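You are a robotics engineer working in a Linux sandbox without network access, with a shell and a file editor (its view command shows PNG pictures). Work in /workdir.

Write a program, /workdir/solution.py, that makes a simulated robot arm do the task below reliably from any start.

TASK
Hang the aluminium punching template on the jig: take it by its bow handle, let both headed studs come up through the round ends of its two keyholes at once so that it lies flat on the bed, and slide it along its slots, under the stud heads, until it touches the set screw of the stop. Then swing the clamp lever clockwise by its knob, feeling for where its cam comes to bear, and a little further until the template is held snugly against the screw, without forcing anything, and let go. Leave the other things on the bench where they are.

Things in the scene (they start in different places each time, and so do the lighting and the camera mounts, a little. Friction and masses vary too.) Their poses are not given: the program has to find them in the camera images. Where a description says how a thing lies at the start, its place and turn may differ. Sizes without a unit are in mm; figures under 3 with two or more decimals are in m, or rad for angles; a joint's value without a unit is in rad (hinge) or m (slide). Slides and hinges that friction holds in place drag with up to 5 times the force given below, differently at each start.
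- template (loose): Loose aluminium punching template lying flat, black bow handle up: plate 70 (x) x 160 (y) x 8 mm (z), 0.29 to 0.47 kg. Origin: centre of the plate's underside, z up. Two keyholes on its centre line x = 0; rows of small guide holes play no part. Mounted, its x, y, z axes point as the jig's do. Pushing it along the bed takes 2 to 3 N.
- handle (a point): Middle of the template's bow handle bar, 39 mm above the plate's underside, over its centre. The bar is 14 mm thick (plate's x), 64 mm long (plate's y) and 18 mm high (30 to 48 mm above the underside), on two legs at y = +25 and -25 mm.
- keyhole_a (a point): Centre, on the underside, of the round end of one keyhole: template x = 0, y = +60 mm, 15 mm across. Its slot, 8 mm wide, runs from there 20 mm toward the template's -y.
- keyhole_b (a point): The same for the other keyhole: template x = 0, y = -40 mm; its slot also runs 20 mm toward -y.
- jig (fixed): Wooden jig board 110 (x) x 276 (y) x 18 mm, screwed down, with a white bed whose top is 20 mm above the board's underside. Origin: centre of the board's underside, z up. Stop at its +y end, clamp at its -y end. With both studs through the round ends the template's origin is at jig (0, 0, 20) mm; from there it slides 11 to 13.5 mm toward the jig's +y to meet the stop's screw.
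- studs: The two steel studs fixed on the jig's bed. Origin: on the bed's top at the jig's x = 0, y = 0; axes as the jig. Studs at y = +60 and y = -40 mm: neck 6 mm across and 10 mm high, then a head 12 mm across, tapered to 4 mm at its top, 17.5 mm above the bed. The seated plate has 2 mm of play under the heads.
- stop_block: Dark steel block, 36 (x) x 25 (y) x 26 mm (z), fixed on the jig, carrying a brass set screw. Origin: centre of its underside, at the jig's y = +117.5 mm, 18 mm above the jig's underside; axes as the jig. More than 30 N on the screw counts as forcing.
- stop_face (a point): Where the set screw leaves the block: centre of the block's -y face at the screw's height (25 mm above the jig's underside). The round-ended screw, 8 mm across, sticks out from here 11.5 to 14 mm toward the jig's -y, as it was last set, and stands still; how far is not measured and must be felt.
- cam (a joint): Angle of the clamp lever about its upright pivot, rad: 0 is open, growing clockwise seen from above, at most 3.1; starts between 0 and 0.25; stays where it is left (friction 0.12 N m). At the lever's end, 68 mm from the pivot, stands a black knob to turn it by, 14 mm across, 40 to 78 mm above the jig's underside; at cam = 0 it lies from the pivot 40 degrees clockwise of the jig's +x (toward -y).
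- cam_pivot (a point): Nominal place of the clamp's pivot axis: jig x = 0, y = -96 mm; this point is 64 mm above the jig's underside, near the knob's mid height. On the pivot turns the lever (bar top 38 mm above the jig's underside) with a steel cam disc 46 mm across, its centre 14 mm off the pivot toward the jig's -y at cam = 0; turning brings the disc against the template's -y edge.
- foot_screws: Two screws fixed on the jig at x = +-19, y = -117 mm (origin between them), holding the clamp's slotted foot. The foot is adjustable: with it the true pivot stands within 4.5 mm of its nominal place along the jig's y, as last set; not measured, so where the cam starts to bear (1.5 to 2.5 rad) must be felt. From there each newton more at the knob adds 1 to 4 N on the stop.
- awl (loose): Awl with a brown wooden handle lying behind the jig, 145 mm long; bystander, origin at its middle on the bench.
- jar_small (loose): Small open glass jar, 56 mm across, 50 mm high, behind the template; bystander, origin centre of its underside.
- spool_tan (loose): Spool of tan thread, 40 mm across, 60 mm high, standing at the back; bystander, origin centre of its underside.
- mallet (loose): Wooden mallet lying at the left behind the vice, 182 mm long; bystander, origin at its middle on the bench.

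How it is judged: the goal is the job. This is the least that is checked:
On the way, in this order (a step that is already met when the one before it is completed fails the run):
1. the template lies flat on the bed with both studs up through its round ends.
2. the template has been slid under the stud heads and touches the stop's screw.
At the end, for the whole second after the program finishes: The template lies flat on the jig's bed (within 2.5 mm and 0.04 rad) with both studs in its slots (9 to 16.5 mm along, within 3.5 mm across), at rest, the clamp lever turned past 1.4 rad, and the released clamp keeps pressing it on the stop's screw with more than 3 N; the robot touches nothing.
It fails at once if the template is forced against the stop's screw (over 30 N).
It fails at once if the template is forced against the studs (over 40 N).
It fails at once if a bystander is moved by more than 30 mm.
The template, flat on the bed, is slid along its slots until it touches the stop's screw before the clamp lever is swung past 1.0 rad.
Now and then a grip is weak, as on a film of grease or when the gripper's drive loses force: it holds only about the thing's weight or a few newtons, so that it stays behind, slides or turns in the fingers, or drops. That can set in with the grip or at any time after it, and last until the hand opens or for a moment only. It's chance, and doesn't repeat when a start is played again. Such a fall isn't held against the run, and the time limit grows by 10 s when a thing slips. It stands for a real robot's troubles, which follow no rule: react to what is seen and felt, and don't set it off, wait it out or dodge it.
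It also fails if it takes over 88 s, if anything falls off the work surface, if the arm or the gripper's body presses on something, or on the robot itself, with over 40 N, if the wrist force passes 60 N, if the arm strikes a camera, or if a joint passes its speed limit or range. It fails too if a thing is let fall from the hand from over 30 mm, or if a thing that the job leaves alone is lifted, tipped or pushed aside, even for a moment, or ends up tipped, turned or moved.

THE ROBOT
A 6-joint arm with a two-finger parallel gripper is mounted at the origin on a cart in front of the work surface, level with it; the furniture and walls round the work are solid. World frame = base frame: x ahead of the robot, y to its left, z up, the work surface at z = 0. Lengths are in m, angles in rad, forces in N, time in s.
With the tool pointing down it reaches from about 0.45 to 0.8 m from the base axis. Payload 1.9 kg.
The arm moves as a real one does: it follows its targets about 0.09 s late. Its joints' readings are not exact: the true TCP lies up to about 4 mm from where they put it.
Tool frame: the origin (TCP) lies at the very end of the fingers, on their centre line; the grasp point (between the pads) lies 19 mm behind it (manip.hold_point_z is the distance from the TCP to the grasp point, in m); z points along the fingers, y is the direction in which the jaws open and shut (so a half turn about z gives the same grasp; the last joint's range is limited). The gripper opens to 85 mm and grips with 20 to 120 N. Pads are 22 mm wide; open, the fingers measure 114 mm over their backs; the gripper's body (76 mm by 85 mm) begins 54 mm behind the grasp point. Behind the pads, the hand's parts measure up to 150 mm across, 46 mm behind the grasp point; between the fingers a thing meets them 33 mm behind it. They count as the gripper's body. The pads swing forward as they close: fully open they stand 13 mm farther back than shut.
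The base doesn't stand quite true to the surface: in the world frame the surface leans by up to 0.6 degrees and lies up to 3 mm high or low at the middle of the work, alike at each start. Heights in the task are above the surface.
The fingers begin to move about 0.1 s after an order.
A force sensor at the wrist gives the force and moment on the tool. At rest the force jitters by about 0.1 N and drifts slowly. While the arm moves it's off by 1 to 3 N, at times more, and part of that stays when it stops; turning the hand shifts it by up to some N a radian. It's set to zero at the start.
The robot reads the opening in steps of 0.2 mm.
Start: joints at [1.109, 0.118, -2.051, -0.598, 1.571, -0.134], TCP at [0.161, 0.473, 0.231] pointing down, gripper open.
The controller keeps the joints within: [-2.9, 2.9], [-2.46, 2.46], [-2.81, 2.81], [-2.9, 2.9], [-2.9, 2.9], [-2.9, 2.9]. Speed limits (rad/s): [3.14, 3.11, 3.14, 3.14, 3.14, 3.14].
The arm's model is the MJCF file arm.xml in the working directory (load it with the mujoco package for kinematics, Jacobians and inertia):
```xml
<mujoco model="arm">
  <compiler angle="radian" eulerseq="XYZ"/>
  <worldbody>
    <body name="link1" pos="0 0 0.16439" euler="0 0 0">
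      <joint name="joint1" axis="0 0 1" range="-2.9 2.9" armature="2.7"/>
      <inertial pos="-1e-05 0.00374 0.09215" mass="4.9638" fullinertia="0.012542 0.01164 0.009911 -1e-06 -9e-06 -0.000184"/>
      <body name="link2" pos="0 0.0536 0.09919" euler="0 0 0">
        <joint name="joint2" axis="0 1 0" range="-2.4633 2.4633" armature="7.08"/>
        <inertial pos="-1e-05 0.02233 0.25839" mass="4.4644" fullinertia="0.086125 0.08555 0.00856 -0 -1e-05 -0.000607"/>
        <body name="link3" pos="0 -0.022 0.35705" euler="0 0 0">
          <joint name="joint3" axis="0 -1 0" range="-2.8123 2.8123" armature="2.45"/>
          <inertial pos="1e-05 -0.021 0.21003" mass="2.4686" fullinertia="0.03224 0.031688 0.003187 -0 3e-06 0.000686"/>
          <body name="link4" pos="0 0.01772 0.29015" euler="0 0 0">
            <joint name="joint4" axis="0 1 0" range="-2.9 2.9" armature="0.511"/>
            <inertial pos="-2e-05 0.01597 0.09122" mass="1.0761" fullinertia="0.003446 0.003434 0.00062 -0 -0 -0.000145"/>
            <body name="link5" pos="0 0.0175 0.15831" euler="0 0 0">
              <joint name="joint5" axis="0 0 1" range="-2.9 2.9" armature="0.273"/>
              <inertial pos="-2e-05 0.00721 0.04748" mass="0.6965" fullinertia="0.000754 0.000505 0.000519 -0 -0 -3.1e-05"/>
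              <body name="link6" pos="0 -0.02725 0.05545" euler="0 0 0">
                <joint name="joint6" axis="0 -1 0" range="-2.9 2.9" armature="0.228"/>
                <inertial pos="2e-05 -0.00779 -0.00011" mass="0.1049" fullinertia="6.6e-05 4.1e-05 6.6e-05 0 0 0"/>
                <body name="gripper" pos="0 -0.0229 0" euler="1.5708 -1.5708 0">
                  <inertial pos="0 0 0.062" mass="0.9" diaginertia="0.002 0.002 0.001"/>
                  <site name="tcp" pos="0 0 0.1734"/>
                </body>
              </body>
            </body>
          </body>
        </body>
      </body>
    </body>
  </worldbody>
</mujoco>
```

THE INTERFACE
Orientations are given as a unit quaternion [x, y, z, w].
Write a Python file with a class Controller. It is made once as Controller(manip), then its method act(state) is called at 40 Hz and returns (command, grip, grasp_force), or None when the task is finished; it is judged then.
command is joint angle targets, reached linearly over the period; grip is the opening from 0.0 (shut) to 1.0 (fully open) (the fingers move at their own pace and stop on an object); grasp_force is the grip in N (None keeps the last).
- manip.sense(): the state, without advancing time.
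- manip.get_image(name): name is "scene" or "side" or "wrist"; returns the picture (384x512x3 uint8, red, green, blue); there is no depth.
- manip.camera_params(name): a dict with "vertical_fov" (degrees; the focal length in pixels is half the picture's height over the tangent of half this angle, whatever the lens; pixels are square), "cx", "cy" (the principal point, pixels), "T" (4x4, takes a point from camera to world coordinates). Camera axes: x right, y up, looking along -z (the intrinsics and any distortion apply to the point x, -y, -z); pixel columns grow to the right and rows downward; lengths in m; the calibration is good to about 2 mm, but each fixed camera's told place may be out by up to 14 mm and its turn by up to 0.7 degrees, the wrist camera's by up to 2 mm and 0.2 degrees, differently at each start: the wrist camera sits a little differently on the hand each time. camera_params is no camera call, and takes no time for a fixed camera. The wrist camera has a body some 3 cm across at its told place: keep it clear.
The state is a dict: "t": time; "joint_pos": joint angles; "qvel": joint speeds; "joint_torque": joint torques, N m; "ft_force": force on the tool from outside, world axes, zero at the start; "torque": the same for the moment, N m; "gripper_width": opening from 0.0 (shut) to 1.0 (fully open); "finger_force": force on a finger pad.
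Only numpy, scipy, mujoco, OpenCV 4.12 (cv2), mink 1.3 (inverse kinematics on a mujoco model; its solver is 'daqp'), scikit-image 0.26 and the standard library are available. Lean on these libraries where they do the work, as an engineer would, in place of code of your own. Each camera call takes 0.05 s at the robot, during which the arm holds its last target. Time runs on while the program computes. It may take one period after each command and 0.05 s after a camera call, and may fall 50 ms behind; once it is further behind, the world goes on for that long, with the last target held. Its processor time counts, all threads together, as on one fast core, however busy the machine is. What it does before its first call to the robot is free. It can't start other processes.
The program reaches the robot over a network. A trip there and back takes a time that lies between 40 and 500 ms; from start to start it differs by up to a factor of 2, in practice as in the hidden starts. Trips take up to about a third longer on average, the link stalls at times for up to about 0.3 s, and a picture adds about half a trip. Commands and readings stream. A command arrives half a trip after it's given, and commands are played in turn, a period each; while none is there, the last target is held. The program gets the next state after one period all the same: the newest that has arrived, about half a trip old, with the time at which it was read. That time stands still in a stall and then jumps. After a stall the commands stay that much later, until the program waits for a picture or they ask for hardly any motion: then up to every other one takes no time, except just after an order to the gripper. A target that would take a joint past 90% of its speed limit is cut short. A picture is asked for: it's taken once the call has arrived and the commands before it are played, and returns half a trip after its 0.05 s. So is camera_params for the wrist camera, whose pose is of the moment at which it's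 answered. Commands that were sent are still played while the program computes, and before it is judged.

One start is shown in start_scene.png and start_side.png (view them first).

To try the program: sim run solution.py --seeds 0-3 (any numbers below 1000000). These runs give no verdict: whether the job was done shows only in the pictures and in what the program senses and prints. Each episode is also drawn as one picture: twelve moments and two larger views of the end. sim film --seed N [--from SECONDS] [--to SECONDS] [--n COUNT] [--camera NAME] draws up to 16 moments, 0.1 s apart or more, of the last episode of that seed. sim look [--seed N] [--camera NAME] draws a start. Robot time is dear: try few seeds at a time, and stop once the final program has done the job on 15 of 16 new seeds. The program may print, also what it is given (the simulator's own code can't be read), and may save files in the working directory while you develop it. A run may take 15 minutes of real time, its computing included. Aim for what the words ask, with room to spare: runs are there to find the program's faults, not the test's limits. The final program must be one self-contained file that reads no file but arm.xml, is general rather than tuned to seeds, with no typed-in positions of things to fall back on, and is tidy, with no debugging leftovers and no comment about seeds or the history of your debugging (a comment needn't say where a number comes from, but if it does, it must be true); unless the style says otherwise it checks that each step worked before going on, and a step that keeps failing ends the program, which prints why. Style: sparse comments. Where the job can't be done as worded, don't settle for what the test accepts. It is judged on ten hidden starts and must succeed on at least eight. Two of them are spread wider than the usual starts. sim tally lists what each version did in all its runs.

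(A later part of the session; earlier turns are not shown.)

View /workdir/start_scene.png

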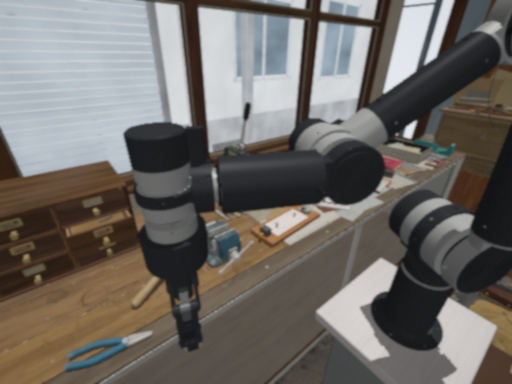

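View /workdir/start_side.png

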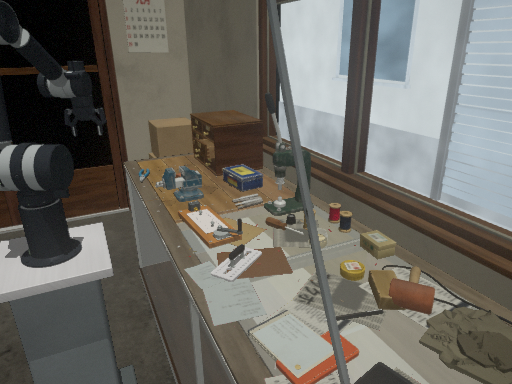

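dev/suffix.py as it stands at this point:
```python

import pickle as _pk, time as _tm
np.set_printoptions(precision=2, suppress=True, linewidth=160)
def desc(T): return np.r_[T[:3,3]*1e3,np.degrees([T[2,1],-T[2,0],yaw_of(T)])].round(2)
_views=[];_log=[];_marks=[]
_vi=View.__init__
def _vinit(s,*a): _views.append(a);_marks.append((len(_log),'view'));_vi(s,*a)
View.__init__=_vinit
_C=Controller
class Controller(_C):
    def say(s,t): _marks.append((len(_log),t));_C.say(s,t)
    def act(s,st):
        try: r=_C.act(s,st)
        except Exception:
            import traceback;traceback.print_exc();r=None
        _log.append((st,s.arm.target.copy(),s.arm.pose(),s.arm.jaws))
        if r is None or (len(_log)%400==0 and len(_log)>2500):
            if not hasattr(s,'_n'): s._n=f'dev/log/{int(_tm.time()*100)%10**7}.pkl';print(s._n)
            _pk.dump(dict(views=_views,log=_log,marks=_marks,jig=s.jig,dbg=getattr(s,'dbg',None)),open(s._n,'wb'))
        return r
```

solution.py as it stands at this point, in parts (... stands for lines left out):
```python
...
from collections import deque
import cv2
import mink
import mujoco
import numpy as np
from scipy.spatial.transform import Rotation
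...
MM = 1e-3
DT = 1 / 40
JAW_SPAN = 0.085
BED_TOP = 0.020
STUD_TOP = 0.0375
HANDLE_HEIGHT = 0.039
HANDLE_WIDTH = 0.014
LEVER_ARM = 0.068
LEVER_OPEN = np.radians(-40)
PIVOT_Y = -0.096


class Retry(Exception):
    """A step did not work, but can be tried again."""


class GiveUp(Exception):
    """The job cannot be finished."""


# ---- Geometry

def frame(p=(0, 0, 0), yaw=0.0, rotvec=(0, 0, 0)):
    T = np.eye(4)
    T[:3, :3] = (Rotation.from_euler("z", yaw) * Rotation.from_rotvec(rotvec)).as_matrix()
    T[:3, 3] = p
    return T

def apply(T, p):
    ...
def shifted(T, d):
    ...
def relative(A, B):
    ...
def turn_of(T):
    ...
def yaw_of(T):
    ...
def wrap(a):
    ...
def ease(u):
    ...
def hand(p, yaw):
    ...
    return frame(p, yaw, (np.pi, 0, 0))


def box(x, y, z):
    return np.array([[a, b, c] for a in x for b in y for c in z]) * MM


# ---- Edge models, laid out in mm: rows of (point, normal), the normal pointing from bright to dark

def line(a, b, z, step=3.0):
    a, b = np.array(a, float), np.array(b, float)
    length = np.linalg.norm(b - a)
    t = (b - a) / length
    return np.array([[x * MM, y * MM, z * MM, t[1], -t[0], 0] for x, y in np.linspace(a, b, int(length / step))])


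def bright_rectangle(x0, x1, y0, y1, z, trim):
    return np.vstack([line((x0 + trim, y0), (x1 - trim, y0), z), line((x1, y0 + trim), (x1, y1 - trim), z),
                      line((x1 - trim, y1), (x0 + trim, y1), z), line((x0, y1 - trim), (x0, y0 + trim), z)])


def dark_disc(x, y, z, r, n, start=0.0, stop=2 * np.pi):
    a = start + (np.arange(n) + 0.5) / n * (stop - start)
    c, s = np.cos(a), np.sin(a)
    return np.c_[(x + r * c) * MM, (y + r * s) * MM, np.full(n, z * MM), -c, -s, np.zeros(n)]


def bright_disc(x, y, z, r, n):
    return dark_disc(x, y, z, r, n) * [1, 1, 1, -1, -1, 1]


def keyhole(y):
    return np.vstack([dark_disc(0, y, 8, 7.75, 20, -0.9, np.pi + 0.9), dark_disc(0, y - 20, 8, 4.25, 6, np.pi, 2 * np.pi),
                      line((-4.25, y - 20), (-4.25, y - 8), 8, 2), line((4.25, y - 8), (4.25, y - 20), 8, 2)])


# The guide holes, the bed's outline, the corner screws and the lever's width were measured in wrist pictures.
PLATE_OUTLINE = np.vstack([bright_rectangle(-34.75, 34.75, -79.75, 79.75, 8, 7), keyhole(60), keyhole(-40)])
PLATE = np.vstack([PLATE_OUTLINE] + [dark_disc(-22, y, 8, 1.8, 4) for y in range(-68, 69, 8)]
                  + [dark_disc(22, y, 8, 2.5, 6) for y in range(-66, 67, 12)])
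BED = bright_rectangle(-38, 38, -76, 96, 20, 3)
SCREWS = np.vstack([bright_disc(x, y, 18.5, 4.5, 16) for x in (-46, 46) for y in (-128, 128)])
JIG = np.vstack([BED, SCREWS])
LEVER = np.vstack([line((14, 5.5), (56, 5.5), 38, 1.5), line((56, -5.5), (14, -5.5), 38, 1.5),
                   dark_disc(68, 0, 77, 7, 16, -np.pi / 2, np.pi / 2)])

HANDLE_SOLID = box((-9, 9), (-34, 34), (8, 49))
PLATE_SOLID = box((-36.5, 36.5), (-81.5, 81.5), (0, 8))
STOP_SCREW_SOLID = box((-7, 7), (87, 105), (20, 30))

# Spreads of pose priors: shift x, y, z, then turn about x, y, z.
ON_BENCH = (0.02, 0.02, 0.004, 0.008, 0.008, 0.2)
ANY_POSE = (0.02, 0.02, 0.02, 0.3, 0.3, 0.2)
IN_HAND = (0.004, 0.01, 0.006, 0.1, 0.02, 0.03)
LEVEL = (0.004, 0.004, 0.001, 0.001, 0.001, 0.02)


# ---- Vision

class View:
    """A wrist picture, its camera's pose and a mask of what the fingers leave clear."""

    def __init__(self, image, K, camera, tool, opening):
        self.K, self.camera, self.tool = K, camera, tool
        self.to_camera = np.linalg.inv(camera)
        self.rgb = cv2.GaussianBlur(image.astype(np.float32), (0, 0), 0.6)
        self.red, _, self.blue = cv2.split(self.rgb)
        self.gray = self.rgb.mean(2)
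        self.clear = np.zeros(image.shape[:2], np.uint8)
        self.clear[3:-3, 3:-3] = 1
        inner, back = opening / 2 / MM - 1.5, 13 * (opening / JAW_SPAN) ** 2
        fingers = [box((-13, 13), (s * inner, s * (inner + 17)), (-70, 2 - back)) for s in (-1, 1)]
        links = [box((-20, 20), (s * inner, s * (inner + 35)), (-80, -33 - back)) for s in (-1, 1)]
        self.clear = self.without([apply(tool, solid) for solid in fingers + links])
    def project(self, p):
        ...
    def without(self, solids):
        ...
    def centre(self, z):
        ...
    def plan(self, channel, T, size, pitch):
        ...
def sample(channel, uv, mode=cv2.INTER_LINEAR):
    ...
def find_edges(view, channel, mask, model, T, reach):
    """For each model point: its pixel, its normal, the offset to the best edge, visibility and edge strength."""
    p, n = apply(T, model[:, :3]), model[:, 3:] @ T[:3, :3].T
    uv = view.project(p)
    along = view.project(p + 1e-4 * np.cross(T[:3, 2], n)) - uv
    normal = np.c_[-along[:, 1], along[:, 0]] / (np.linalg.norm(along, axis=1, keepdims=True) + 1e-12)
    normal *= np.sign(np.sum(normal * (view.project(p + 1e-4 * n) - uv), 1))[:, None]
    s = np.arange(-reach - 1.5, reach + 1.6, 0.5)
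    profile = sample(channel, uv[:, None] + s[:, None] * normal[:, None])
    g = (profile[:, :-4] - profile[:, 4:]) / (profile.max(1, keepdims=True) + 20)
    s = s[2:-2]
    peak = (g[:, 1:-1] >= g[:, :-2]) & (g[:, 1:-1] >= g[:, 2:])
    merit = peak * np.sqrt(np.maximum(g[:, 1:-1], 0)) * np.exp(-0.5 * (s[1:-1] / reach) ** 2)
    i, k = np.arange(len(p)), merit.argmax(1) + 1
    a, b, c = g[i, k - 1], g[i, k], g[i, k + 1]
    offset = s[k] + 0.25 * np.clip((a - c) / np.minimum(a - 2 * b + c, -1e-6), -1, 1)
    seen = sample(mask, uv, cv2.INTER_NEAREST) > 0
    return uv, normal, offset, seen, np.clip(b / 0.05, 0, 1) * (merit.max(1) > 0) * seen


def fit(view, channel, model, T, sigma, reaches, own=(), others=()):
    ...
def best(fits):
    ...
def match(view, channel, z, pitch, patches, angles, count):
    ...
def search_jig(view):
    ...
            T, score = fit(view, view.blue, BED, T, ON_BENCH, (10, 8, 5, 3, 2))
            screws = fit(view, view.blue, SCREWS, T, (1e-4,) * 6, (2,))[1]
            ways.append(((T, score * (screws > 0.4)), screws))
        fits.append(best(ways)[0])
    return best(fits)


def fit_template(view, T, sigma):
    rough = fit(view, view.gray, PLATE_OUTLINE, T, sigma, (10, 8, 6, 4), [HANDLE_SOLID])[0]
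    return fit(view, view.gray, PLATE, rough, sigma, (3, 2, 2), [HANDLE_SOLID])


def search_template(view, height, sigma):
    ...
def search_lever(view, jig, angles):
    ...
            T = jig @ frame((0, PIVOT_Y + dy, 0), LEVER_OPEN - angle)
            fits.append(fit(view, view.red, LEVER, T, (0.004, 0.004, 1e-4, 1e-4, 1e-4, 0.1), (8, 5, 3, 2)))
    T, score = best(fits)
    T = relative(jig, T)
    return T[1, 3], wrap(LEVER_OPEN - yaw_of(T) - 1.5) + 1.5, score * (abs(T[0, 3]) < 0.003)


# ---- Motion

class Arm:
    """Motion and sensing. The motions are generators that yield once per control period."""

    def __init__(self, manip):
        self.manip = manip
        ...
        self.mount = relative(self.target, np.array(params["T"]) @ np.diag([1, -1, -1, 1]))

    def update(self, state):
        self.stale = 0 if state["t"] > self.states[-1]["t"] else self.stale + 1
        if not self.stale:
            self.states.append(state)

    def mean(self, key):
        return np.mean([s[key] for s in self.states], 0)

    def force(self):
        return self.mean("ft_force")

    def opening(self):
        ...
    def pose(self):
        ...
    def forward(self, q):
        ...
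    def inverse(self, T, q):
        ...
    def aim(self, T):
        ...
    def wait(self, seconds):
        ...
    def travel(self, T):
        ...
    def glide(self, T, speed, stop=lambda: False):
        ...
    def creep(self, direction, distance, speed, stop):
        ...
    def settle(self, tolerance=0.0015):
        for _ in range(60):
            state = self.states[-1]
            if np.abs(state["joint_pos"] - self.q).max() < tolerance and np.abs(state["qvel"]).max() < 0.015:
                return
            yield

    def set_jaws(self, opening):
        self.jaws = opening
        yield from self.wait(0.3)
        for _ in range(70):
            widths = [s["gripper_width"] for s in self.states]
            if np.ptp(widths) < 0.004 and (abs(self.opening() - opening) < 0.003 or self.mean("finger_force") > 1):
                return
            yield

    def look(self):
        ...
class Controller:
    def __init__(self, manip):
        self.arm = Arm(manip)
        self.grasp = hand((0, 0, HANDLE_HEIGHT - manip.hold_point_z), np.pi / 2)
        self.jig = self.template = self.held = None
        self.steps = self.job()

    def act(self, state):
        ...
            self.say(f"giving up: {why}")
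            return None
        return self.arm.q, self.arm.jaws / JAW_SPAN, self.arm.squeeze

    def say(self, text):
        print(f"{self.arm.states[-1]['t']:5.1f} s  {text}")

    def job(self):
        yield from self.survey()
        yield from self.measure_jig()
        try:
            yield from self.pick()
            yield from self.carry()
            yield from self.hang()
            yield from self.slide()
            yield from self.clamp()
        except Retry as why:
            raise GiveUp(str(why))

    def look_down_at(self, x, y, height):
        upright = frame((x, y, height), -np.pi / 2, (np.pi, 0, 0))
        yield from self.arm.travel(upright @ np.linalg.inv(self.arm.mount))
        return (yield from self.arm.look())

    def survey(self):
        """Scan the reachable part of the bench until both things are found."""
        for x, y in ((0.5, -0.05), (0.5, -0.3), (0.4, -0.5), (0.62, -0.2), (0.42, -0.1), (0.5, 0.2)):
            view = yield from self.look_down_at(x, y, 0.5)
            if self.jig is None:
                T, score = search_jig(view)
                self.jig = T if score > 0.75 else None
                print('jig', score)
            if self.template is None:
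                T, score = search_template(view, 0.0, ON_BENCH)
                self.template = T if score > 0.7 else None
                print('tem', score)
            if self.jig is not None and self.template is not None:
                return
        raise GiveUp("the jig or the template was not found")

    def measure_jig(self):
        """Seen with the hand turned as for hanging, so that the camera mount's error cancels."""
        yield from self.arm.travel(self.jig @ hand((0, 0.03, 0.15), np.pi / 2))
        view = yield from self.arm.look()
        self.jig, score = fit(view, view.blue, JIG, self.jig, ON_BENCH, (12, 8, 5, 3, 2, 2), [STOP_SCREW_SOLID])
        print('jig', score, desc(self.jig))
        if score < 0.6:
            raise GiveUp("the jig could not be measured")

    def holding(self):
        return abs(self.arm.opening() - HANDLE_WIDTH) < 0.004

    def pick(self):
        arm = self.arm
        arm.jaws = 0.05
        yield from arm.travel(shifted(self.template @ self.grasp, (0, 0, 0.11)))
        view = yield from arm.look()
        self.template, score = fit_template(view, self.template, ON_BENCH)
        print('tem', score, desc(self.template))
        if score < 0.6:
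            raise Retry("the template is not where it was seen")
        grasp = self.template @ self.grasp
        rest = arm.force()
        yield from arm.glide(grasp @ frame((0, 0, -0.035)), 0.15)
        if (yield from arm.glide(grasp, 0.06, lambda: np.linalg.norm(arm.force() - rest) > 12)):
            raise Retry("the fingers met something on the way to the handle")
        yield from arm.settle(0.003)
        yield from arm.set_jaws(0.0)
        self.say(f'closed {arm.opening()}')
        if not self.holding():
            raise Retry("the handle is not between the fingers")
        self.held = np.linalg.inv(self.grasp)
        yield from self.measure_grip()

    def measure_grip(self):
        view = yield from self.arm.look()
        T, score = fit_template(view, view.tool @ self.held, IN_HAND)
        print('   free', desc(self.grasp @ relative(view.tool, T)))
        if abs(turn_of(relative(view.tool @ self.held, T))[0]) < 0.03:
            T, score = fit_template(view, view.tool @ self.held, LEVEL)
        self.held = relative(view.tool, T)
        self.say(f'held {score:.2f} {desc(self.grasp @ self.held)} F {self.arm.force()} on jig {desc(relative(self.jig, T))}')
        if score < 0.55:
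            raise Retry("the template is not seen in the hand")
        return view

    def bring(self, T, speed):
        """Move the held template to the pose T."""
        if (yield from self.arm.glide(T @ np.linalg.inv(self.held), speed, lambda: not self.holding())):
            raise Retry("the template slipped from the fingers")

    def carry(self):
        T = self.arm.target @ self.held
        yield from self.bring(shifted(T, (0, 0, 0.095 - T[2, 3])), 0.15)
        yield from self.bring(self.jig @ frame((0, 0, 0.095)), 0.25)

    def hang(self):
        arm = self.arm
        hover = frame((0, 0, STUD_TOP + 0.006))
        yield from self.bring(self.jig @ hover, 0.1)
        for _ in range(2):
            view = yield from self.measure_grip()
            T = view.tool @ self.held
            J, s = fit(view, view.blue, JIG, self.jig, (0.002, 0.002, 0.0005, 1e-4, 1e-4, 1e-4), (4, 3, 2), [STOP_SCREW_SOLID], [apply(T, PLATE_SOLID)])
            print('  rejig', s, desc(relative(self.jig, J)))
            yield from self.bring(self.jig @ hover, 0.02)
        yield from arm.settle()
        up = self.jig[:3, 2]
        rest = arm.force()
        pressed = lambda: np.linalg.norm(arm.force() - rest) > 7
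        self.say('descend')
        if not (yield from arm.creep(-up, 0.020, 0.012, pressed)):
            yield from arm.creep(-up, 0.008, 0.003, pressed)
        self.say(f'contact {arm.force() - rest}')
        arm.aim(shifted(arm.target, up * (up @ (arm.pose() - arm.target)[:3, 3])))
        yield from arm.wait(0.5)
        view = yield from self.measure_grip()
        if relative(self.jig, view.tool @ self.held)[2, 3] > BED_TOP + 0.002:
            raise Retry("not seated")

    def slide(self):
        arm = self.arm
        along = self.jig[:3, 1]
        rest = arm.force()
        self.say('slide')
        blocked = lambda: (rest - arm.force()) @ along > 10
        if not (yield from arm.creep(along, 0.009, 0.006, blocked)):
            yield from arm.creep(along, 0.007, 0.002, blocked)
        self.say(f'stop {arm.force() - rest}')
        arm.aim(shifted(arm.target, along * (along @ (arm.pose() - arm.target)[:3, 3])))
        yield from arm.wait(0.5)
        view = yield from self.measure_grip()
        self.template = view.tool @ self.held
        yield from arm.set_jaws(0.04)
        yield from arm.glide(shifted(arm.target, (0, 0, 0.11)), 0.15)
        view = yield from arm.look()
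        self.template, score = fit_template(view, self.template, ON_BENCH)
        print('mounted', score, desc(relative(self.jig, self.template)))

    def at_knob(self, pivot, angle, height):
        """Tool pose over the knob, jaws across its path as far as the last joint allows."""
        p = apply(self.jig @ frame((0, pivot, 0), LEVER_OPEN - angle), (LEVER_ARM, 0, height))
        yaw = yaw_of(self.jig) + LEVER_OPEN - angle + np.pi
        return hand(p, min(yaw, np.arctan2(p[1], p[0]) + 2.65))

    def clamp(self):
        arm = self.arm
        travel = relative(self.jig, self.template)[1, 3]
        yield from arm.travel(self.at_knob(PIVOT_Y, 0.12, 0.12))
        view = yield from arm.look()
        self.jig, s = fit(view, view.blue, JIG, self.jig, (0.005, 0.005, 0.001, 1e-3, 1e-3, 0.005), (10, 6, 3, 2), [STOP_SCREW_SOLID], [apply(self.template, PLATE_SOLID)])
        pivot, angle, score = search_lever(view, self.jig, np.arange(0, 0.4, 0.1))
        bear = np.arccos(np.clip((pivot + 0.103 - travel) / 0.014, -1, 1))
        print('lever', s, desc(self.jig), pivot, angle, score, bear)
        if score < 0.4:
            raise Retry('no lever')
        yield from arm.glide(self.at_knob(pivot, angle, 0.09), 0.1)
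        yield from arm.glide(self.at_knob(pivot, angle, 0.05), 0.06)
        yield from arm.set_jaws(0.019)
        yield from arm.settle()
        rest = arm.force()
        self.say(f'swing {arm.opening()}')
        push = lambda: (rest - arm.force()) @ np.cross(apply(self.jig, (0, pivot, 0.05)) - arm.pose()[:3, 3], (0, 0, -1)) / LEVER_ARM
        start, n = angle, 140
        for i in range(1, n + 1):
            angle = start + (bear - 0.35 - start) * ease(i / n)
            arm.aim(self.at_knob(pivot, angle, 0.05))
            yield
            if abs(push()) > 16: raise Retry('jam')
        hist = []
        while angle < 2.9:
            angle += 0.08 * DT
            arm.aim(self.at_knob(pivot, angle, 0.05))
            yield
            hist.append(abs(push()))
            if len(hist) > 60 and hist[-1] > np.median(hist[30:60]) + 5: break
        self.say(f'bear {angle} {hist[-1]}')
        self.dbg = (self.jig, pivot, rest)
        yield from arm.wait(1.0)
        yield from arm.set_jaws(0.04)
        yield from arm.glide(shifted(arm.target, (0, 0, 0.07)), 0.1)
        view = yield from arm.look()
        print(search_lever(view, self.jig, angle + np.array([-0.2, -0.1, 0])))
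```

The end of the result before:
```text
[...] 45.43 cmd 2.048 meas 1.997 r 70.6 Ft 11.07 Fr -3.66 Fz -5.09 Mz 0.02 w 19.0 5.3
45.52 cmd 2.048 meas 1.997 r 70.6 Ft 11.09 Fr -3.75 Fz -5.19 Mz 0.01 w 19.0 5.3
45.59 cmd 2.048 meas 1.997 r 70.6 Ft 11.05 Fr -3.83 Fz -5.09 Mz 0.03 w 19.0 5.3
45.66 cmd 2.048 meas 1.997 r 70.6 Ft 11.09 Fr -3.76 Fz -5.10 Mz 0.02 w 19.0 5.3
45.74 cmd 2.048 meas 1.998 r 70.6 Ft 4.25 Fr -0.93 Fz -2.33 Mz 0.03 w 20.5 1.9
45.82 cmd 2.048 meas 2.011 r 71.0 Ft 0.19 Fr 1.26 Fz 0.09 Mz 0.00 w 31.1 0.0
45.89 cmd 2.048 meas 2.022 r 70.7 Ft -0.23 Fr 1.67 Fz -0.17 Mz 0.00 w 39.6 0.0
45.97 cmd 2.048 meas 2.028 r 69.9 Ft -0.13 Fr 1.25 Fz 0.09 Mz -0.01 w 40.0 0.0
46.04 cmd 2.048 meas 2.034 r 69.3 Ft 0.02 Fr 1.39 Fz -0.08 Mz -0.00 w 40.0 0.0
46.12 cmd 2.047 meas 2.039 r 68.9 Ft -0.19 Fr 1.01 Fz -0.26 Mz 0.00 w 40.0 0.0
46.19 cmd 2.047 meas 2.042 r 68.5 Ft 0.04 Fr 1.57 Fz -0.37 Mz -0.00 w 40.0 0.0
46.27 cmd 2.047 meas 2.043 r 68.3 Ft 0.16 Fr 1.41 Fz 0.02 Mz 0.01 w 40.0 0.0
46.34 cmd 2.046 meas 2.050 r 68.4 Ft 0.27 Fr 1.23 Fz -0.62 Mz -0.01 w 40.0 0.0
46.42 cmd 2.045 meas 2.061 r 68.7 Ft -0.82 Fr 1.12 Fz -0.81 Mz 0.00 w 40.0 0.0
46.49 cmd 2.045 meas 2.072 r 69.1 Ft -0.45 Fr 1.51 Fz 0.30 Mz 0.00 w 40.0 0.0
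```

```bash
cd /workdir; dev/py "
D=load();o=[];J=D['jig']
for i in (9,10):
    v=View(*D['views'][i]);T=J@frame((0,.013,.02))
    Jv,s=fit(v,v.blue,JIG,J,(0.005, 0.005, 0.001, 1e-3, 1e-3, 0.005), (10, 6, 3, 2), [STOP_SCREW_SOLID], [apply(T, PLATE_SOLID)])
    P,sp=fit(v,v.gray,PLATE,Jv@frame((0,.013,.02)),(.002,.002,1e-4,1e-4,1e-4,.01),(4,3,2),[HANDLE_SOLID])
    pv,an,sc=search_lever(v,Jv,[.1,.2,1.9,2.]);print(s,desc(relative(J,Jv)),sp,desc(relative(Jv,P)),pv,an,sc)
    im=cv2.resize(D['views'][i][0][:260,130:390],None,fx=3,fy=3,interpolation=cv2.INTER_CUBIC)
    L=Jv@frame((0,pv,0),LEVER_OPEN-an);Cm=Jv@frame((0,pv,0),-an)
    for p in np.vstack([apply(L,LEVER[:,:3]),apply(L,dark_disc(0,0,38,9,20)[:,:3]),apply(Cm,dark_disc(0,-14,29,23,40)[:,:3]),apply(P,PLATE[:,:3]),apply(Jv,JIG[:,:3])]):
        cv2.circle(im,tuple(((v.project(p)-[130,0]+.5)*3-.5).round().astype(int).tolist()),1,(0,255,0),-1)
    o.append(im)
cv2.imwrite('/tmp/a.png',np.hstack(o)[...,::-1])"
```

View /tmp/a.png

```text
0.9861111111111112 [ 0.   -0.   -0.09  0.   -0.   -0.01] 0.38009796 [ 1.82 13.94 20.   -0.   -0.    0.1 ] -0.09211698122391229 0.140489336073375 0.8194444444444444
0.7651577264490262 [ 0.21  1.04 -0.07  0.   -0.   -0.04] 0.7964775135975011 [ 1.2  13.84 19.99 -0.   -0.    0.05] -0.09049862825709715 1.9116608457241786 0.5555555555555556
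```

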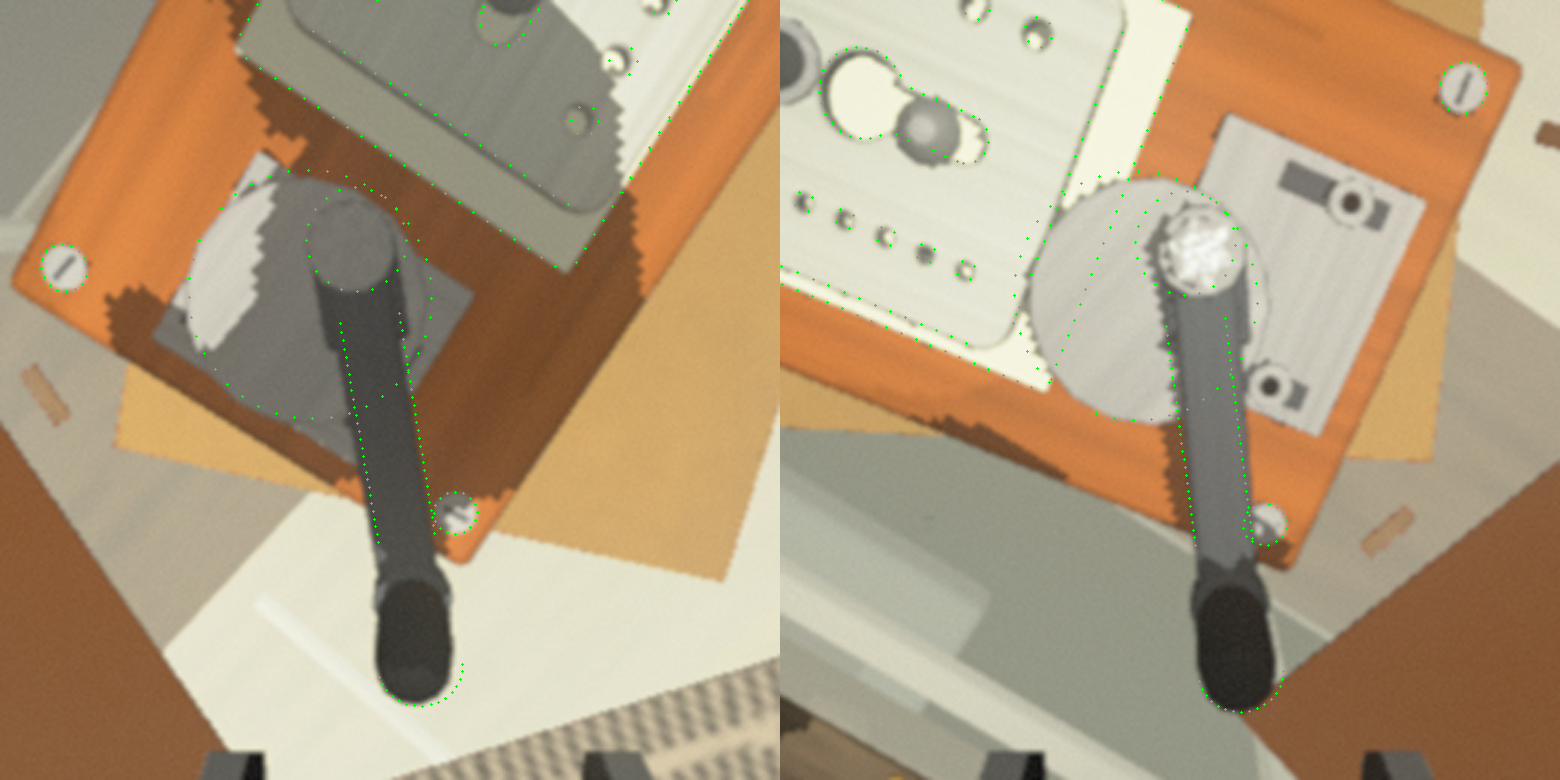

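```bash
cd /workdir; python - <<'E'
s=open('solution.py').read()
a=s.index('# ---- Edge models');b=s.index('# ---- Vision')
s=s[:a]+'''# ---- Edge models, laid out in mm
# A row is a point, a normal from the bright side to the dark, and the weight of the reverse contrast.

def line(a, b, z, step=3.0):
    a, b = np.array(a, float), np.array(b, float)
    length = np.linalg.norm(b - a)
    t = (b - a) / length
    return np.array([[x * MM, y * MM, z * MM, t[1], -t[0], 0, 0] for x, y in np.linspace(a, b, int(length / step))])


def bright_rectangle(x0, x1, y0, y1, z, trim):
    return np.vstack([line((x0 + trim, y0), (x1 - trim, y0), z), line((x1, y0 + trim), (x1, y1 - trim), z),
                      line((x1 - trim, y1), (x0 + trim, y1), z), line((x0, y1 - trim), (x0, y0 + trim), z)])


def dark_strip(x0, x1, half_width, z):
    return np.vstack([line((x0, half_width), (x1, half_width), z, 2), line((x1, -half_width), (x0, -half_width), z, 2)])


def dark_disc(x, y, z, r, n, start=0.0, stop=2 * np.pi):
    a = start + (np.arange(n) + 0.5) / n * (stop - start)
    c, s = np.cos(a), np.sin(a)
    return np.c_[(x + r * c) * MM, (y + r * s) * MM, np.full(n, z * MM), -c, -s, np.zeros((n, 2))]


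def bright_disc(x, y, z, r, n):
    return dark_disc(x, y, z, r, n) * [1, 1, 1, -1, -1, 1, 1]


def keyhole(y):
    return np.vstack([dark_disc(0, y, 8, 7.75, 24, -0.9, np.pi + 0.9), dark_disc(0, y - 20, 8, 4.25, 8, np.pi, 2 * np.pi),
                      line((-4.25, y - 20), (-4.25, y - 8), 8, 2), line((4.25, y - 8), (4.25, y - 20), 8, 2)])


def either_contrast(model):
    return model + [0, 0, 0, 0, 0, 0, 0.5]


# Chamfers, guide holes, the bed's outline, the corner screws and the lever's bar are as seen in wrist pictures.
PLATE_OUTLINE = np.vstack([either_contrast(bright_rectangle(-34.8, 34.8, -79.8, 79.8, 8, 7)), keyhole(60), keyhole(-40)])
PLATE = np.vstack([PLATE_OUTLINE] + [dark_disc(-22, y, 8, 1.8, 4) for y in range(-68, 69, 8)]
                  + [dark_disc(22, y, 8, 2.5, 6) for y in range(-66, 67, 12)])
BED = bright_rectangle(-38, 38, -76, 96, 20, 3)
SCREWS = np.vstack([bright_disc(x, y, 18.5, 4.5, 16) for x in (-46, 46) for y in (-128, 128)])
JIG = np.vstack([BED, SCREWS])
LEVER = np.vstack([dark_strip(23, 56, 6, 38), dark_strip(9, 19, 8, 38), dark_disc(68, 0, 74, 7, 16, -np.pi / 2, np.pi / 2),
                   either_contrast(dark_disc(9, -10.7, 29, 23, 30, 1.2, 2 * np.pi - 0.1))]
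                  + [dark_disc(68, 0, z, 7, 2) for z in range(48, 72, 3)])

HANDLE_SOLID = box((-9, 9), (-34, 34), (8, 49))
PLATE_SOLID = box((-36.5, 36.5), (-81.5, 81.5), (0, 8))
STOP_SCREW_SOLID = box((-7, 7), (87, 105), (20, 30))

# Spreads of pose priors: shift along x, y, z, then turn about x, y, z.
LYING_FLAT = (0.02, 0.02, 0.003, 0.008, 0.008, 0.2)
ANY_POSE = (0.02, 0.02, 0.02, 0.3, 0.3, 0.2)
SLIPPED = (0.001, 0.01, 0.006, 0.1, 0.01, 0.01)
NEARBY = (0.004, 0.004, 0.001, 0.001, 0.001, 0.02)


'''+s[b:]
s=s.replace("model[:, 3:] @ T","model[:, 3:6] @ T")
s=s.replace("""    s = s[2:-2]
""","""    g, s = np.maximum(g, -g * model[:, 6:]), s[2:-2]
""")
s=s.replace("np.sqrt(np.maximum(g[:, 1:-1], 0))","np.sqrt(np.abs(g[:, 1:-1]))").replace("ON_BENCH","LYING_FLAT")
a=s.index('def fit_template');b=s.index('# ---- Motion')
s=s[:a]+'''def fit_template(view, guesses, sigma):
    fits = []
    for T in guesses:
        rough = fit(view, view.gray, PLATE_OUTLINE, T, sigma, (10, 8, 6, 4), [HANDLE_SOLID])[0]
        fits += [fit(view, view.gray, PLATE, start, sigma, (4, 3, 2, 2), [HANDLE_SOLID]) for start in (T, rough)]
    return best(fits)


def search_template(view, height, sigma):
    shade = np.log(view.gray + 15)
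    shade = np.clip(shade - np.median(shade) + 0.6, -0.6, 0.6)
    patches = [(-22, 22, -48, 48, 1), (-12, 12, -37, 37, 0), (-7, 7, -32, 32, -1)]
    handles = match(view, shade, height + 0.044, 0.0025, patches, np.radians(np.arange(0, 180, 5)), 4)
    return fit_template(view, [frame((x, y, height), yaw + flip) for x, y, yaw in handles for flip in (0, np.pi)], sigma)


def search_fallen_template(view):
    """Find the template when it may be propped up on something."""
    T, score = best(search_template(view, height, ANY_POSE) for height in (0.0, 0.025))
    if score < 0.85:
        handle = frame((0, 0, HANDLE_HEIGHT))
        tilts = [(a, b, 0) for a in (-0.25, 0, 0.25) for b in (-0.35, 0, 0.35)]
        T, score = fit_template(view, [T @ handle @ frame(rotvec=t) @ np.linalg.inv(handle) for t in tilts], ANY_POSE)
    return T, score


def search_lever(view, jig, angles):
    """The pivot's y in the jig's frame, the cam angle and the score."""
    starts = [jig @ frame((0, PIVOT_Y + dy, 0), LEVER_OPEN - angle) for angle in angles for dy in (-0.003, 0.003)]
    T, score = best(fit(view, view.red, LEVER, T, (0.004, 0.004, 1e-4, 1e-4, 1e-4, 0.1), (8, 5, 3, 2)) for T in starts)
    T = relative(jig, T)
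    plausible = abs(T[0, 3]) < 0.004 and abs(T[1, 3] - PIVOT_Y) < 0.008
    return T[1, 3], wrap(LEVER_OPEN - yaw_of(T) - 1.5) + 1.5, score * plausible


'''+s[b:]
a=s.index('    def creep');b=s.index('    def set_jaws')
s=s[:a]+'''    def press(self, direction, speed, rest, done, seconds):
        """Advance at speed(), giving way to forces beyond rest, until done(opposing force); False on time-out."""
        for _ in range(round(seconds / DT)):
            load = self.force() - rest
            opposing = -load @ direction
            if done(opposing):
                return True
            if self.live():
                side = load + opposing * direction
                v = direction * speed() * np.clip(1 - opposing / 14, -1, 1) + 0.25 * MM * (side - np.clip(side, -1, 1))
                self.aim(shifted(self.target, v * DT))
            yield
        return False

    def halt(self, direction):
        """Take back the lead that the target has over the arm along direction."""
        self.aim(shifted(self.target, direction * (direction @ (self.pose() - self.target)[:3, 3])))

    def settle(self, tolerance=0.0015):
        for i in range(60):
            state = self.states[-1]
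            arrived = np.abs(state["joint_pos"] - self.q).max() < tolerance
            if self.live() and (arrived or i > 24) and np.abs(state["qvel"]).max() < 0.015:
                return
            yield

'''+s[b:]
s=s.replace('''    def mean(self, key):''','''    def live(self):
        """False while the link has stalled."""
        return self.stale < 2

    def mean(self, key):''')
a=s.index('    def job(self)')
s=s[:a]+'''    def job(self):
        yield from self.survey()
        yield from self.measure_jig()
        yield from self.attempt(self.mount, self.recover_template, 5)
        yield from self.attempt(self.clamp, self.release, 3)

    def attempt(self, step, recover, tries):
        for _ in range(tries):
            try:
                return (yield from step())
            except Retry as why:
                self.say(why)
            yield from recover()
        raise GiveUp(f"the step '{step.__name__}' failed {tries} times")

    def release(self):
        yield from self.arm.set_jaws(JAWS_CLEAR)
        self.held = None
        yield from self.arm.glide(shifted(self.arm.target, (0, 0, 0.09)), 0.15)

    # Finding things

    def look_down_at(self, x, y, height):
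        upright = frame((x, y, height), -np.pi / 2, (np.pi, 0, 0))
        yield from self.arm.travel(upright @ np.linalg.inv(self.arm.mount))
        return (yield from self.arm.look())

    def survey(self):
        for x, y in SCAN:
            view = yield from self.look_down_at(x, y, 0.5)
            if self.jig is None:
                T, score = search_jig(view)
                self.jig = T if score > 0.75 else None
            if self.template is None:
                T, score = search_template(view, 0.0, LYING_FLAT)
                self.template = T if score > 0.75 else None
            if self.jig is not None and self.template is not None:
                return
        raise GiveUp("the jig or the template was not found")

    def measure_jig(self):
        """The hand is turned as it will be for hanging, so that the camera mount's error cancels."""
        for x in (0, 0.02, -0.02):
            yield from self.arm.travel(self.jig @ hand((x, 0.03, 0.15), np.pi / 2))
            view = yield from self.arm.look()
            T, score = fit(view, view.blue, JIG, self.jig, LYING_FLAT, (12, 8, 5, 3, 2, 2), [STOP_SCREW_SOLID])
            if score > 0.7:
                self.jig = T
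                self.say(f"jig at {describe(T)} (fit {score:.2f})")
                return
        raise GiveUp("the jig could not be measured")

    def find_template_again(self, near):
        self.arm.jaws = JAW_SPAN
        for dx, dy in ((0, 0), (-0.05, 0.08), (0.05, -0.08)):
            view = yield from self.look_down_at(near[0] + dx - 0.02, near[1] + dy, 0.38)
            T, score = search_fallen_template(view)
            self.say(f"template sought again: {describe(relative(self.jig, T))} from the jig (fit {score:.2f})")
            if score > 0.65:
                self.template = T
                return
        raise GiveUp("the template was lost, or lies with its handle out of reach")

    # The template

    def mount(self):
        yield from self.pick()
        if not self.seated(self.template):
            yield from self.lift()
            yield from self.hang()
        yield from self.slide()

    def recover_template(self):
        if self.held is not None and self.holding() and not self.seated(self.carried()):
            try:
                yield from self.put_back()
            except Retry as why:
                self.say(why)
        near = self.arm.pose()[:2, 3]
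        self.arm.aim(self.arm.pose())
        yield from self.release()
        yield from self.find_template_again(near)

    def holding(self):
        return abs(self.arm.opening() - HANDLE_WIDTH) < 0.005

    def carried(self):
        return self.arm.pose() @ self.held

    def seated(self, T):
        T = relative(self.jig, T)
        x, y, z = T[:3, 3]
        return abs(x) < 0.0035 and -0.004 < y < 0.017 and abs(z - BED_TOP) < 0.004 and np.abs(turn_of(T)).max() < 0.04

    def pick(self):
        arm = self.arm
        if self.template[2, 2] < 0.75:
            raise GiveUp("the template leans too far to be taken by its handle")
        arm.jaws = JAWS_CLEAR
        yield from arm.travel(self.template @ self.grasp @ frame((0, 0, -0.11)))
        view = yield from arm.look()
        T, score = fit_template(view, [self.template], LYING_FLAT if self.template[2, 2] > 0.9995 else ANY_POSE)
        if score < 0.6:
            raise Retry("the template is not where it was seen")
        self.template = T
        self.say(f"template at {describe(T)} (fit {score:.2f})")
        grasp, rest = T @ self.grasp, arm.force()
        for gap, speed in ((0.035, 0.15), (0, 0.05)):
            if (yield from arm.glide(grasp @ frame((0, 0, -gap)), speed, lambda: np.linalg.norm(arm.force() - rest) > 12)):
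                raise Retry("the fingers met something on the way to the handle")
        yield from arm.settle(0.003)
        self.unloaded = arm.force()
        yield from arm.set_jaws(0.0)
        if not self.holding():
            raise Retry("the handle is not between the fingers")
        self.held = np.linalg.inv(self.grasp)

    def measure_grip(self):
        """Update the template's pose in the hand; returns how far the handle has moved and turned in it."""
        view = yield from self.arm.look()
        before, handle = view.tool @ self.held, frame((0, 0, HANDLE_HEIGHT))
        slips = [frame((0, y, z), 0, (a, 0, 0)) for y, z, a in SLIP_GUESSES]
        T, score = fit_template(view, [before], NEARBY)
        other, other_score = fit_template(view, [before @ handle @ s @ np.linalg.inv(handle) for s in slips], SLIPPED)
        if other_score > score + 0.04 or abs(turn_of(relative(T, other))[0]) > 0.035 and other_score > score:
            T, score = other, other_score
        if score < 0.55 or not self.holding():
            raise Retry("the template is not seen in the hand")
        self.held = relative(view.tool, T)
        print(f'      held {score:.2f} {other_score:.2f}', desc(self.grasp @ self.held), desc(self.grasp @ relative(view.tool, other)), 'jig', desc(relative(self.jig, T)), self.arm.force(), self.arm.mean("finger_force")) #DBG
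        moved = relative(before @ handle, T @ handle)
        return np.linalg.norm(moved[1:3, 3]), abs(turn_of(moved)[0])

    def bring(self, T, speed):
        """Move the held template to the pose T."""
        arm, rest = self.arm, self.arm.force()

        def trouble():
            return not self.holding() or np.linalg.norm(arm.force() - rest) > 22

        if (yield from arm.glide(T @ np.linalg.inv(self.held), speed, trouble)):
            arm.aim(arm.pose())
            raise Retry("the template caught on something" if self.holding() else "the template slipped from the fingers")

    def raise_template(self):
        T = self.arm.target @ self.held
        yield from self.bring(shifted(T, (0, 0, CARRY_HEIGHT - apply(T, PLATE_SOLID)[:, 2].min())), 0.15)

    def lift(self):
        yield from self.raise_template()
        shift, turn = yield from self.measure_grip()
        if shift > 0.006 or turn > 0.1 or self.arm.mean("finger_force") < 0.3 * self.arm.squeeze:
            raise Retry("the grip on the handle is weak")

    def lower(self, surface):
        """Lower the template along the z of the pose surface until it is felt to rest; False if it stays above."""
        arm, up = self.arm, surface[:3, 2]
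        rest = arm.force()

        def height():
            return relative(surface, self.carried())[2, 3]

        def down(opposing):
            return not self.holding() or height() < -0.005 or (height() < 0.003 and opposing > 4.5)

        landed = yield from arm.press(-up, lambda: 0.008 if height() > 0.0045 else 0.002, rest, down, 8)
        if not self.holding():
            raise Retry("the template slipped from the fingers")
        arm.halt(up)
        self.unloaded = rest + 3.5 * up
        return landed

    def put_back(self):
        if np.linalg.norm((self.carried() - self.template)[:2, 3]) > 0.02:
            yield from self.raise_template()
            yield from self.bring(shifted(self.template, (0, 0, self.carried()[2, 3] - self.template[2, 3])), 0.2)
        yield from self.bring(shifted(self.template, (0, 0, 0.012)), 0.12)
        yield from self.arm.settle()
        yield from self.lower(self.template)

    def hang(self):
        hover = self.jig @ frame((0, 0, STUD_TOP + 0.005))
        yield from self.bring(self.jig @ frame((0, 0, CARRY_HEIGHT)), 0.25)
        yield from self.bring(shifted(hover, (0, 0, 0.012)), 0.1)
        for _ in range(3):
            yield from self.measure_grip()
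            yield from self.bring(hover, 0.04)
            yield from self.arm.settle()
            landed = yield from self.lower(self.jig @ frame((0, 0, BED_TOP)))
            yield from self.measure_grip()
            if landed and self.seated(self.carried()):
                self.say(f"template on the studs at {describe(relative(self.jig, self.carried()))}")
                return
            self.say("the template did not go down over the studs")
            yield from self.bring(shifted(hover, (0, 0, 0.012)), 0.04)
        raise Retry("the template keeps missing the studs")

    def slide(self):
        arm, along = self.arm, self.jig[:3, 1]

        def travel():
            return relative(self.jig, self.carried())[1, 3]

        def over(opposing):
            return opposing > 7 or travel() > 0.018 or not self.holding()

        yield from arm.press(along, lambda: 0.005 if travel() < 0.008 else 0.003, self.unloaded, over, 12)
        yield from arm.wait(0.2)
        push = (self.unloaded - arm.force()) @ along
        arm.halt(along)
        if push < 6 or not self.holding():
            raise Retry("the stop was not felt; the handle slides in the fingers")
        yield from self.release()
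        view = yield from arm.look()
        guesses = [self.jig @ frame((0, y, BED_TOP)) for y in (0, 0.004, 0.008, 0.012)]
        self.template, score = fit_template(view, guesses, NEARBY)
        T = relative(self.jig, self.template)
        self.say(f"slid until {push:.1f} N was felt; template at {describe(T)} (fit {score:.2f})")
        if score < 0.6 or not self.seated(self.template) or T[1, 3] < 0.0098:
            raise Retry("the template is not at the stop")

    # The clamp

    def at_knob(self, pivot, angle, height):
        """Tool pose at the knob, the jaws across its path as nearly as the last joint's range allows."""
        p = apply(self.jig @ frame((0, pivot, 0), LEVER_OPEN - angle), (LEVER_ARM, 0, height))
        bearing = np.arctan2(p[1], p[0])
        yaw = wrap(yaw_of(self.jig) - bearing) + LEVER_OPEN - angle + np.pi
        return hand(p, bearing + np.clip(yaw, -2.65, 2.65))

    def measure_lever(self):
        view = yield from self.arm.look()
        plate = apply(self.template, PLATE_SOLID)
        jig, score = fit(view, view.blue, JIG, self.jig, (0.005, 0.005, 0.001, 0.001, 0.001, 0.005), (10, 6, 3, 2), (), [plate])
        jig = jig if score > 0.5 else self.jig
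        pivot, angle, score = search_lever(view, jig, self.cam + np.arange(-0.15, 0.2, 0.1))
        if score < 0.5:
            pivot, angle, score = search_lever(view, jig, np.arange(0, 3, 0.12))
        if score < 0.45:
            raise Retry("the clamp lever is not seen")
        self.cam = angle
        self.say(f"lever at {angle:.2f} rad, pivot at {pivot / MM:.1f} mm (fit {score:.2f})")
        return jig, pivot

    def clamp(self):
        arm = self.arm
        travel = relative(self.jig, self.template)[1, 3]
        yield from arm.travel(self.at_knob(PIVOT_Y, self.cam, 0.12))
        jig, pivot = yield from self.measure_lever()
        self.jig, self.template = jig, jig @ relative(self.jig, self.template)
        rest = arm.force()
        for height, speed in ((0.09, 0.1), (KNOB_GRIP, 0.05)):
            if (yield from arm.glide(self.at_knob(pivot, self.cam, height), speed,
                                     lambda: np.linalg.norm(arm.force() - rest) > 12)):
                arm.aim(arm.pose())
                raise Retry("the fingers met something on the way to the knob")
        # The knob is held loosely: it turns in the jaws, and an error in the pivot's place loads nothing.
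        yield from arm.set_jaws(0.019)
        yield from arm.settle()
        expected = np.arccos(np.clip((pivot + CAM_RADIUS + PLATE_HALF_LENGTH - travel) / CAM_THROW, -1, 1))
        print('      expected', expected); self.dbg = (self.jig, pivot, arm.force()) #DBG
        held_at = yield from self.tighten(pivot, np.clip(expected - 0.3, 1.2, 2.2))
        yield from self.release()
        yield from self.measure_lever()
        if self.cam < max(1.4, held_at - 0.15):
            raise Retry("the lever did not stay where it was turned")
        self.say("done")

    def tighten(self, pivot, feel_from):
        """Swing the lever to feel_from, then on until the cam bears; returns the angle that the hand reached."""
        arm, rest = self.arm, self.arm.force()
        axis, up = apply(self.jig, (0, pivot, KNOB_GRIP)), self.jig[:3, 2]

        def load():
            radial = arm.pose()[:3, 3] - axis
            return (arm.force() - rest) @ np.cross(up, radial) / np.linalg.norm(radial)

        def turn(speed):
            if arm.live():
                self.cam += speed * DT
                arm.aim(self.at_knob(pivot, self.cam, KNOB_GRIP))
            if load() > 19 or self.cam > 2.9:
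                arm.aim(arm.pose())
                raise Retry("the lever is jammed" if self.cam <= 2.9 else "the cam was not felt to bear")

        start = self.cam
        # A lever that is already near the plate is first eased back, so that its free drag can be felt.
        while start > feel_from and self.cam > feel_from - 0.1:
            turn(-0.3)
            yield
        while self.cam < feel_from:
            turn(min(0.7, 0.1 + 3 * abs(self.cam - start), 0.1 + 3 * (feel_from - self.cam)))
            yield
        loads, drag = [], np.inf
        while not loads or loads[-1] < drag + 2.0:
            turn(0.1)
            yield
            loads.append(load())
            if len(loads) > 32 and self.cam > start + 0.2 or len(loads) > 90:
                drag = np.median(loads[16:][-80:])
        for _ in range(12):
            yield from arm.wait(0.4)
            yield from arm.settle(0.02)
            extra = load() - drag
            print(f'      {self.cam:.3f} drag {drag:.2f} extra {extra:.2f} finger {arm.mean("finger_force"):.2f}') #DBG
            if extra > CLAMP_LOAD - 0.5:
                break
            goal = self.cam + np.clip((CLAMP_LOAD - extra) / 130, 0.008, 0.03)
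            while self.cam < goal:
                turn(0.1)
                yield
        else:
            raise Retry("the clamp does not tighten")
        radial = relative(self.jig, arm.pose())[:2, 3] - (0, pivot)
        angle = wrap(LEVER_OPEN - np.arctan2(radial[1], radial[0]) - 1.5) + 1.5
        self.say(f"cam bears: {extra:.1f} N at the knob over a drag of {drag:.1f} N, at {angle:.2f} rad")
        return angle
'''
s=s.replace("self.jig = self.template = self.held = None\n","self.jig = self.template = self.held = self.unloaded = None\n        self.cam = 0.125\n")
s=s.replace("PIVOT_Y = -0.096\n","""PIVOT_Y = -0.096
CAM_RADIUS = 0.023
CAM_THROW = 0.014
PLATE_HALF_LENGTH = 0.080

JAWS_CLEAR = 0.045
CARRY_HEIGHT = 0.098
KNOB_GRIP = 0.050
CLAMP_LOAD = 5.0  # at the knob, beyond the lever's drag: 5 to 20 N on the stop
SCAN = ((0.5, -0.1), (0.5, -0.35), (0.4, -0.5), (0.62, -0.2), (0.42, 0.0), (0.5, 0.25))
SLIP_GUESSES = ([(0, 0, a) for a in (-0.3, -0.15, 0, 0.15, 0.3)]
                + [(0, -0.007, 0), (0, -0.015, 0), (0, 0.006, 0), (-0.006, 0, 0), (0.006, 0, 0)])
""")
s=s.replace('''def box(x''','''def describe(T):
    x, y, z = T[:3, 3] / MM
    return f"({x:.1f}, {y:.1f}, {z:.1f}) mm, turn {yaw_of(T):.3f}, lean {np.arccos(min(T[2, 2], 1)):.3f}"


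def box(x''')
open('solution.py','w').write(s)
E
sed -i 's/_marks.append((len(_log),t))/_marks.append((len(_log),str(t)))/' dev/suffix.py
dev/py "
import time
D=load();J=D['jig']
for i in (3,4,5,6,7):
    v=View(*D['views'][i]);T=v.tool@np.linalg.inv(G);h=frame((0,0,.039));t=time.time()
    a=fit_template(v,[T],NEARBY);b=fit_template(v,[T@h@frame((0,y,z),0,(a,0,0))@np.linalg.inv(h) for y,z,a in SLIP_GUESSES],SLIPPED)
    print(a[1],desc(G@relative(v.tool,a[0])),b[1],desc(G@relative(v.tool,b[0])),time.time()-t)
v=View(*D['views'][8]);T,s=fit_template(v,[J@frame((0,y,.02)) for y in (0,.004,.008,.012)],NEARBY);print(s,desc(relative(J,T)))
t=time.time();T,s=search_fallen_template(v);print(s,desc(relative(J,T)),time.time()-t)
for i in (9,10):
    v=View(*D['views'][i]);Jv,s=fit(v,v.blue,JIG,J,(0.005, 0.005, 0.001, 1e-3, 1e-3, 0.005), (10, 6, 3, 2), (), [apply(T, PLATE_SOLID)])
    print(search_lever(v,Jv,np.arange(0,3,.12)),search_lever(v,Jv,np.arange(2.4,3,.12)),search_lever(v,Jv,np.arange(.6,1.4,.12)))
print([(round(float(search_jig(v)[1]),2),round(float(search_template(v,0,LYING_FLAT)[1]),2)) for v in survey_views()])
"
```

```text
0.9331643809165273 [-0.4   0.66  0.04 -0.   -0.   -0.16] 0.9273142379948071 [-0.37  0.63  0.2  -0.28 -0.03 -0.12] 0.11018872261047363
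0.7807679511606693 [-0.45  0.71  0.38  0.   -0.    0.02] 0.7861502869001457 [-0.43  0.7   0.68 -0.26 -0.07  0.04] 0.10443592071533203
0.7852234414645604 [-0.48  0.75  0.5   0.   -0.   -0.01] 0.7869025367924145 [-0.47  0.73  0.74 -0.28 -0.03 -0.  ] 0.10412263870239258
0.7753093417201723 [-0.53  0.83  0.95  0.   -0.   -0.07] 0.7807136446237564 [-0.47  1.09  0.22  1.45 -0.11  0.03] 0.10300660133361816
0.7822730948030948 [-0.54  0.68  0.58  0.    0.   -0.14] 0.7861200068252427 [-0.52  0.71  0.95 -0.19  0.02 -0.08] 0.10445356369018555
0.7110934547168828 [ 2.22 14.31 20.34  0.01 -0.   -0.16]
0.7418912934624009 [ 1.51 16.91 29.46  4.85 -1.27  0.49] 0.3232111930847168
(np.float64(-0.0931759652228154), np.float64(0.13984373021503727), np.float64(0.8382536111793553)) (np.float64(-0.0926611445012315), np.float64(3.0520977552802986), np.float64(0.32050968215656306)) (np.float64(-0.09244448675562122), np.float64(1.0827308863055896), np.float64(0.22500536221986506))
(np.float64(-0.09321644971677487), np.float64(1.9538736638355148), np.float64(0.8322598272218154)) (np.float64(-0.09931398963030721), np.float64(2.530372877559067), np.float64(0.0)) (np.float64(-0.09295425998794407), np.float64(1.3407787647636211), np.float64(0.2004407740829405))
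[(0.98, 0.99), (0.98, 0.33), (0.0, 0.92), (0.99, 1.0), (0.99, 0.32), (0.0, 1.0), (1.0, 1.0), (0.99, 0.36), (1.0, 0.99), (1.0, 1.0), (0.99, 0.46), (1.0, 0.99), (0.99, 0.37), (0.99, 0.33), (0.0, 0.99), (0.99, 1.0), (0.99, 0.37), (0.0, 1.0)]
```

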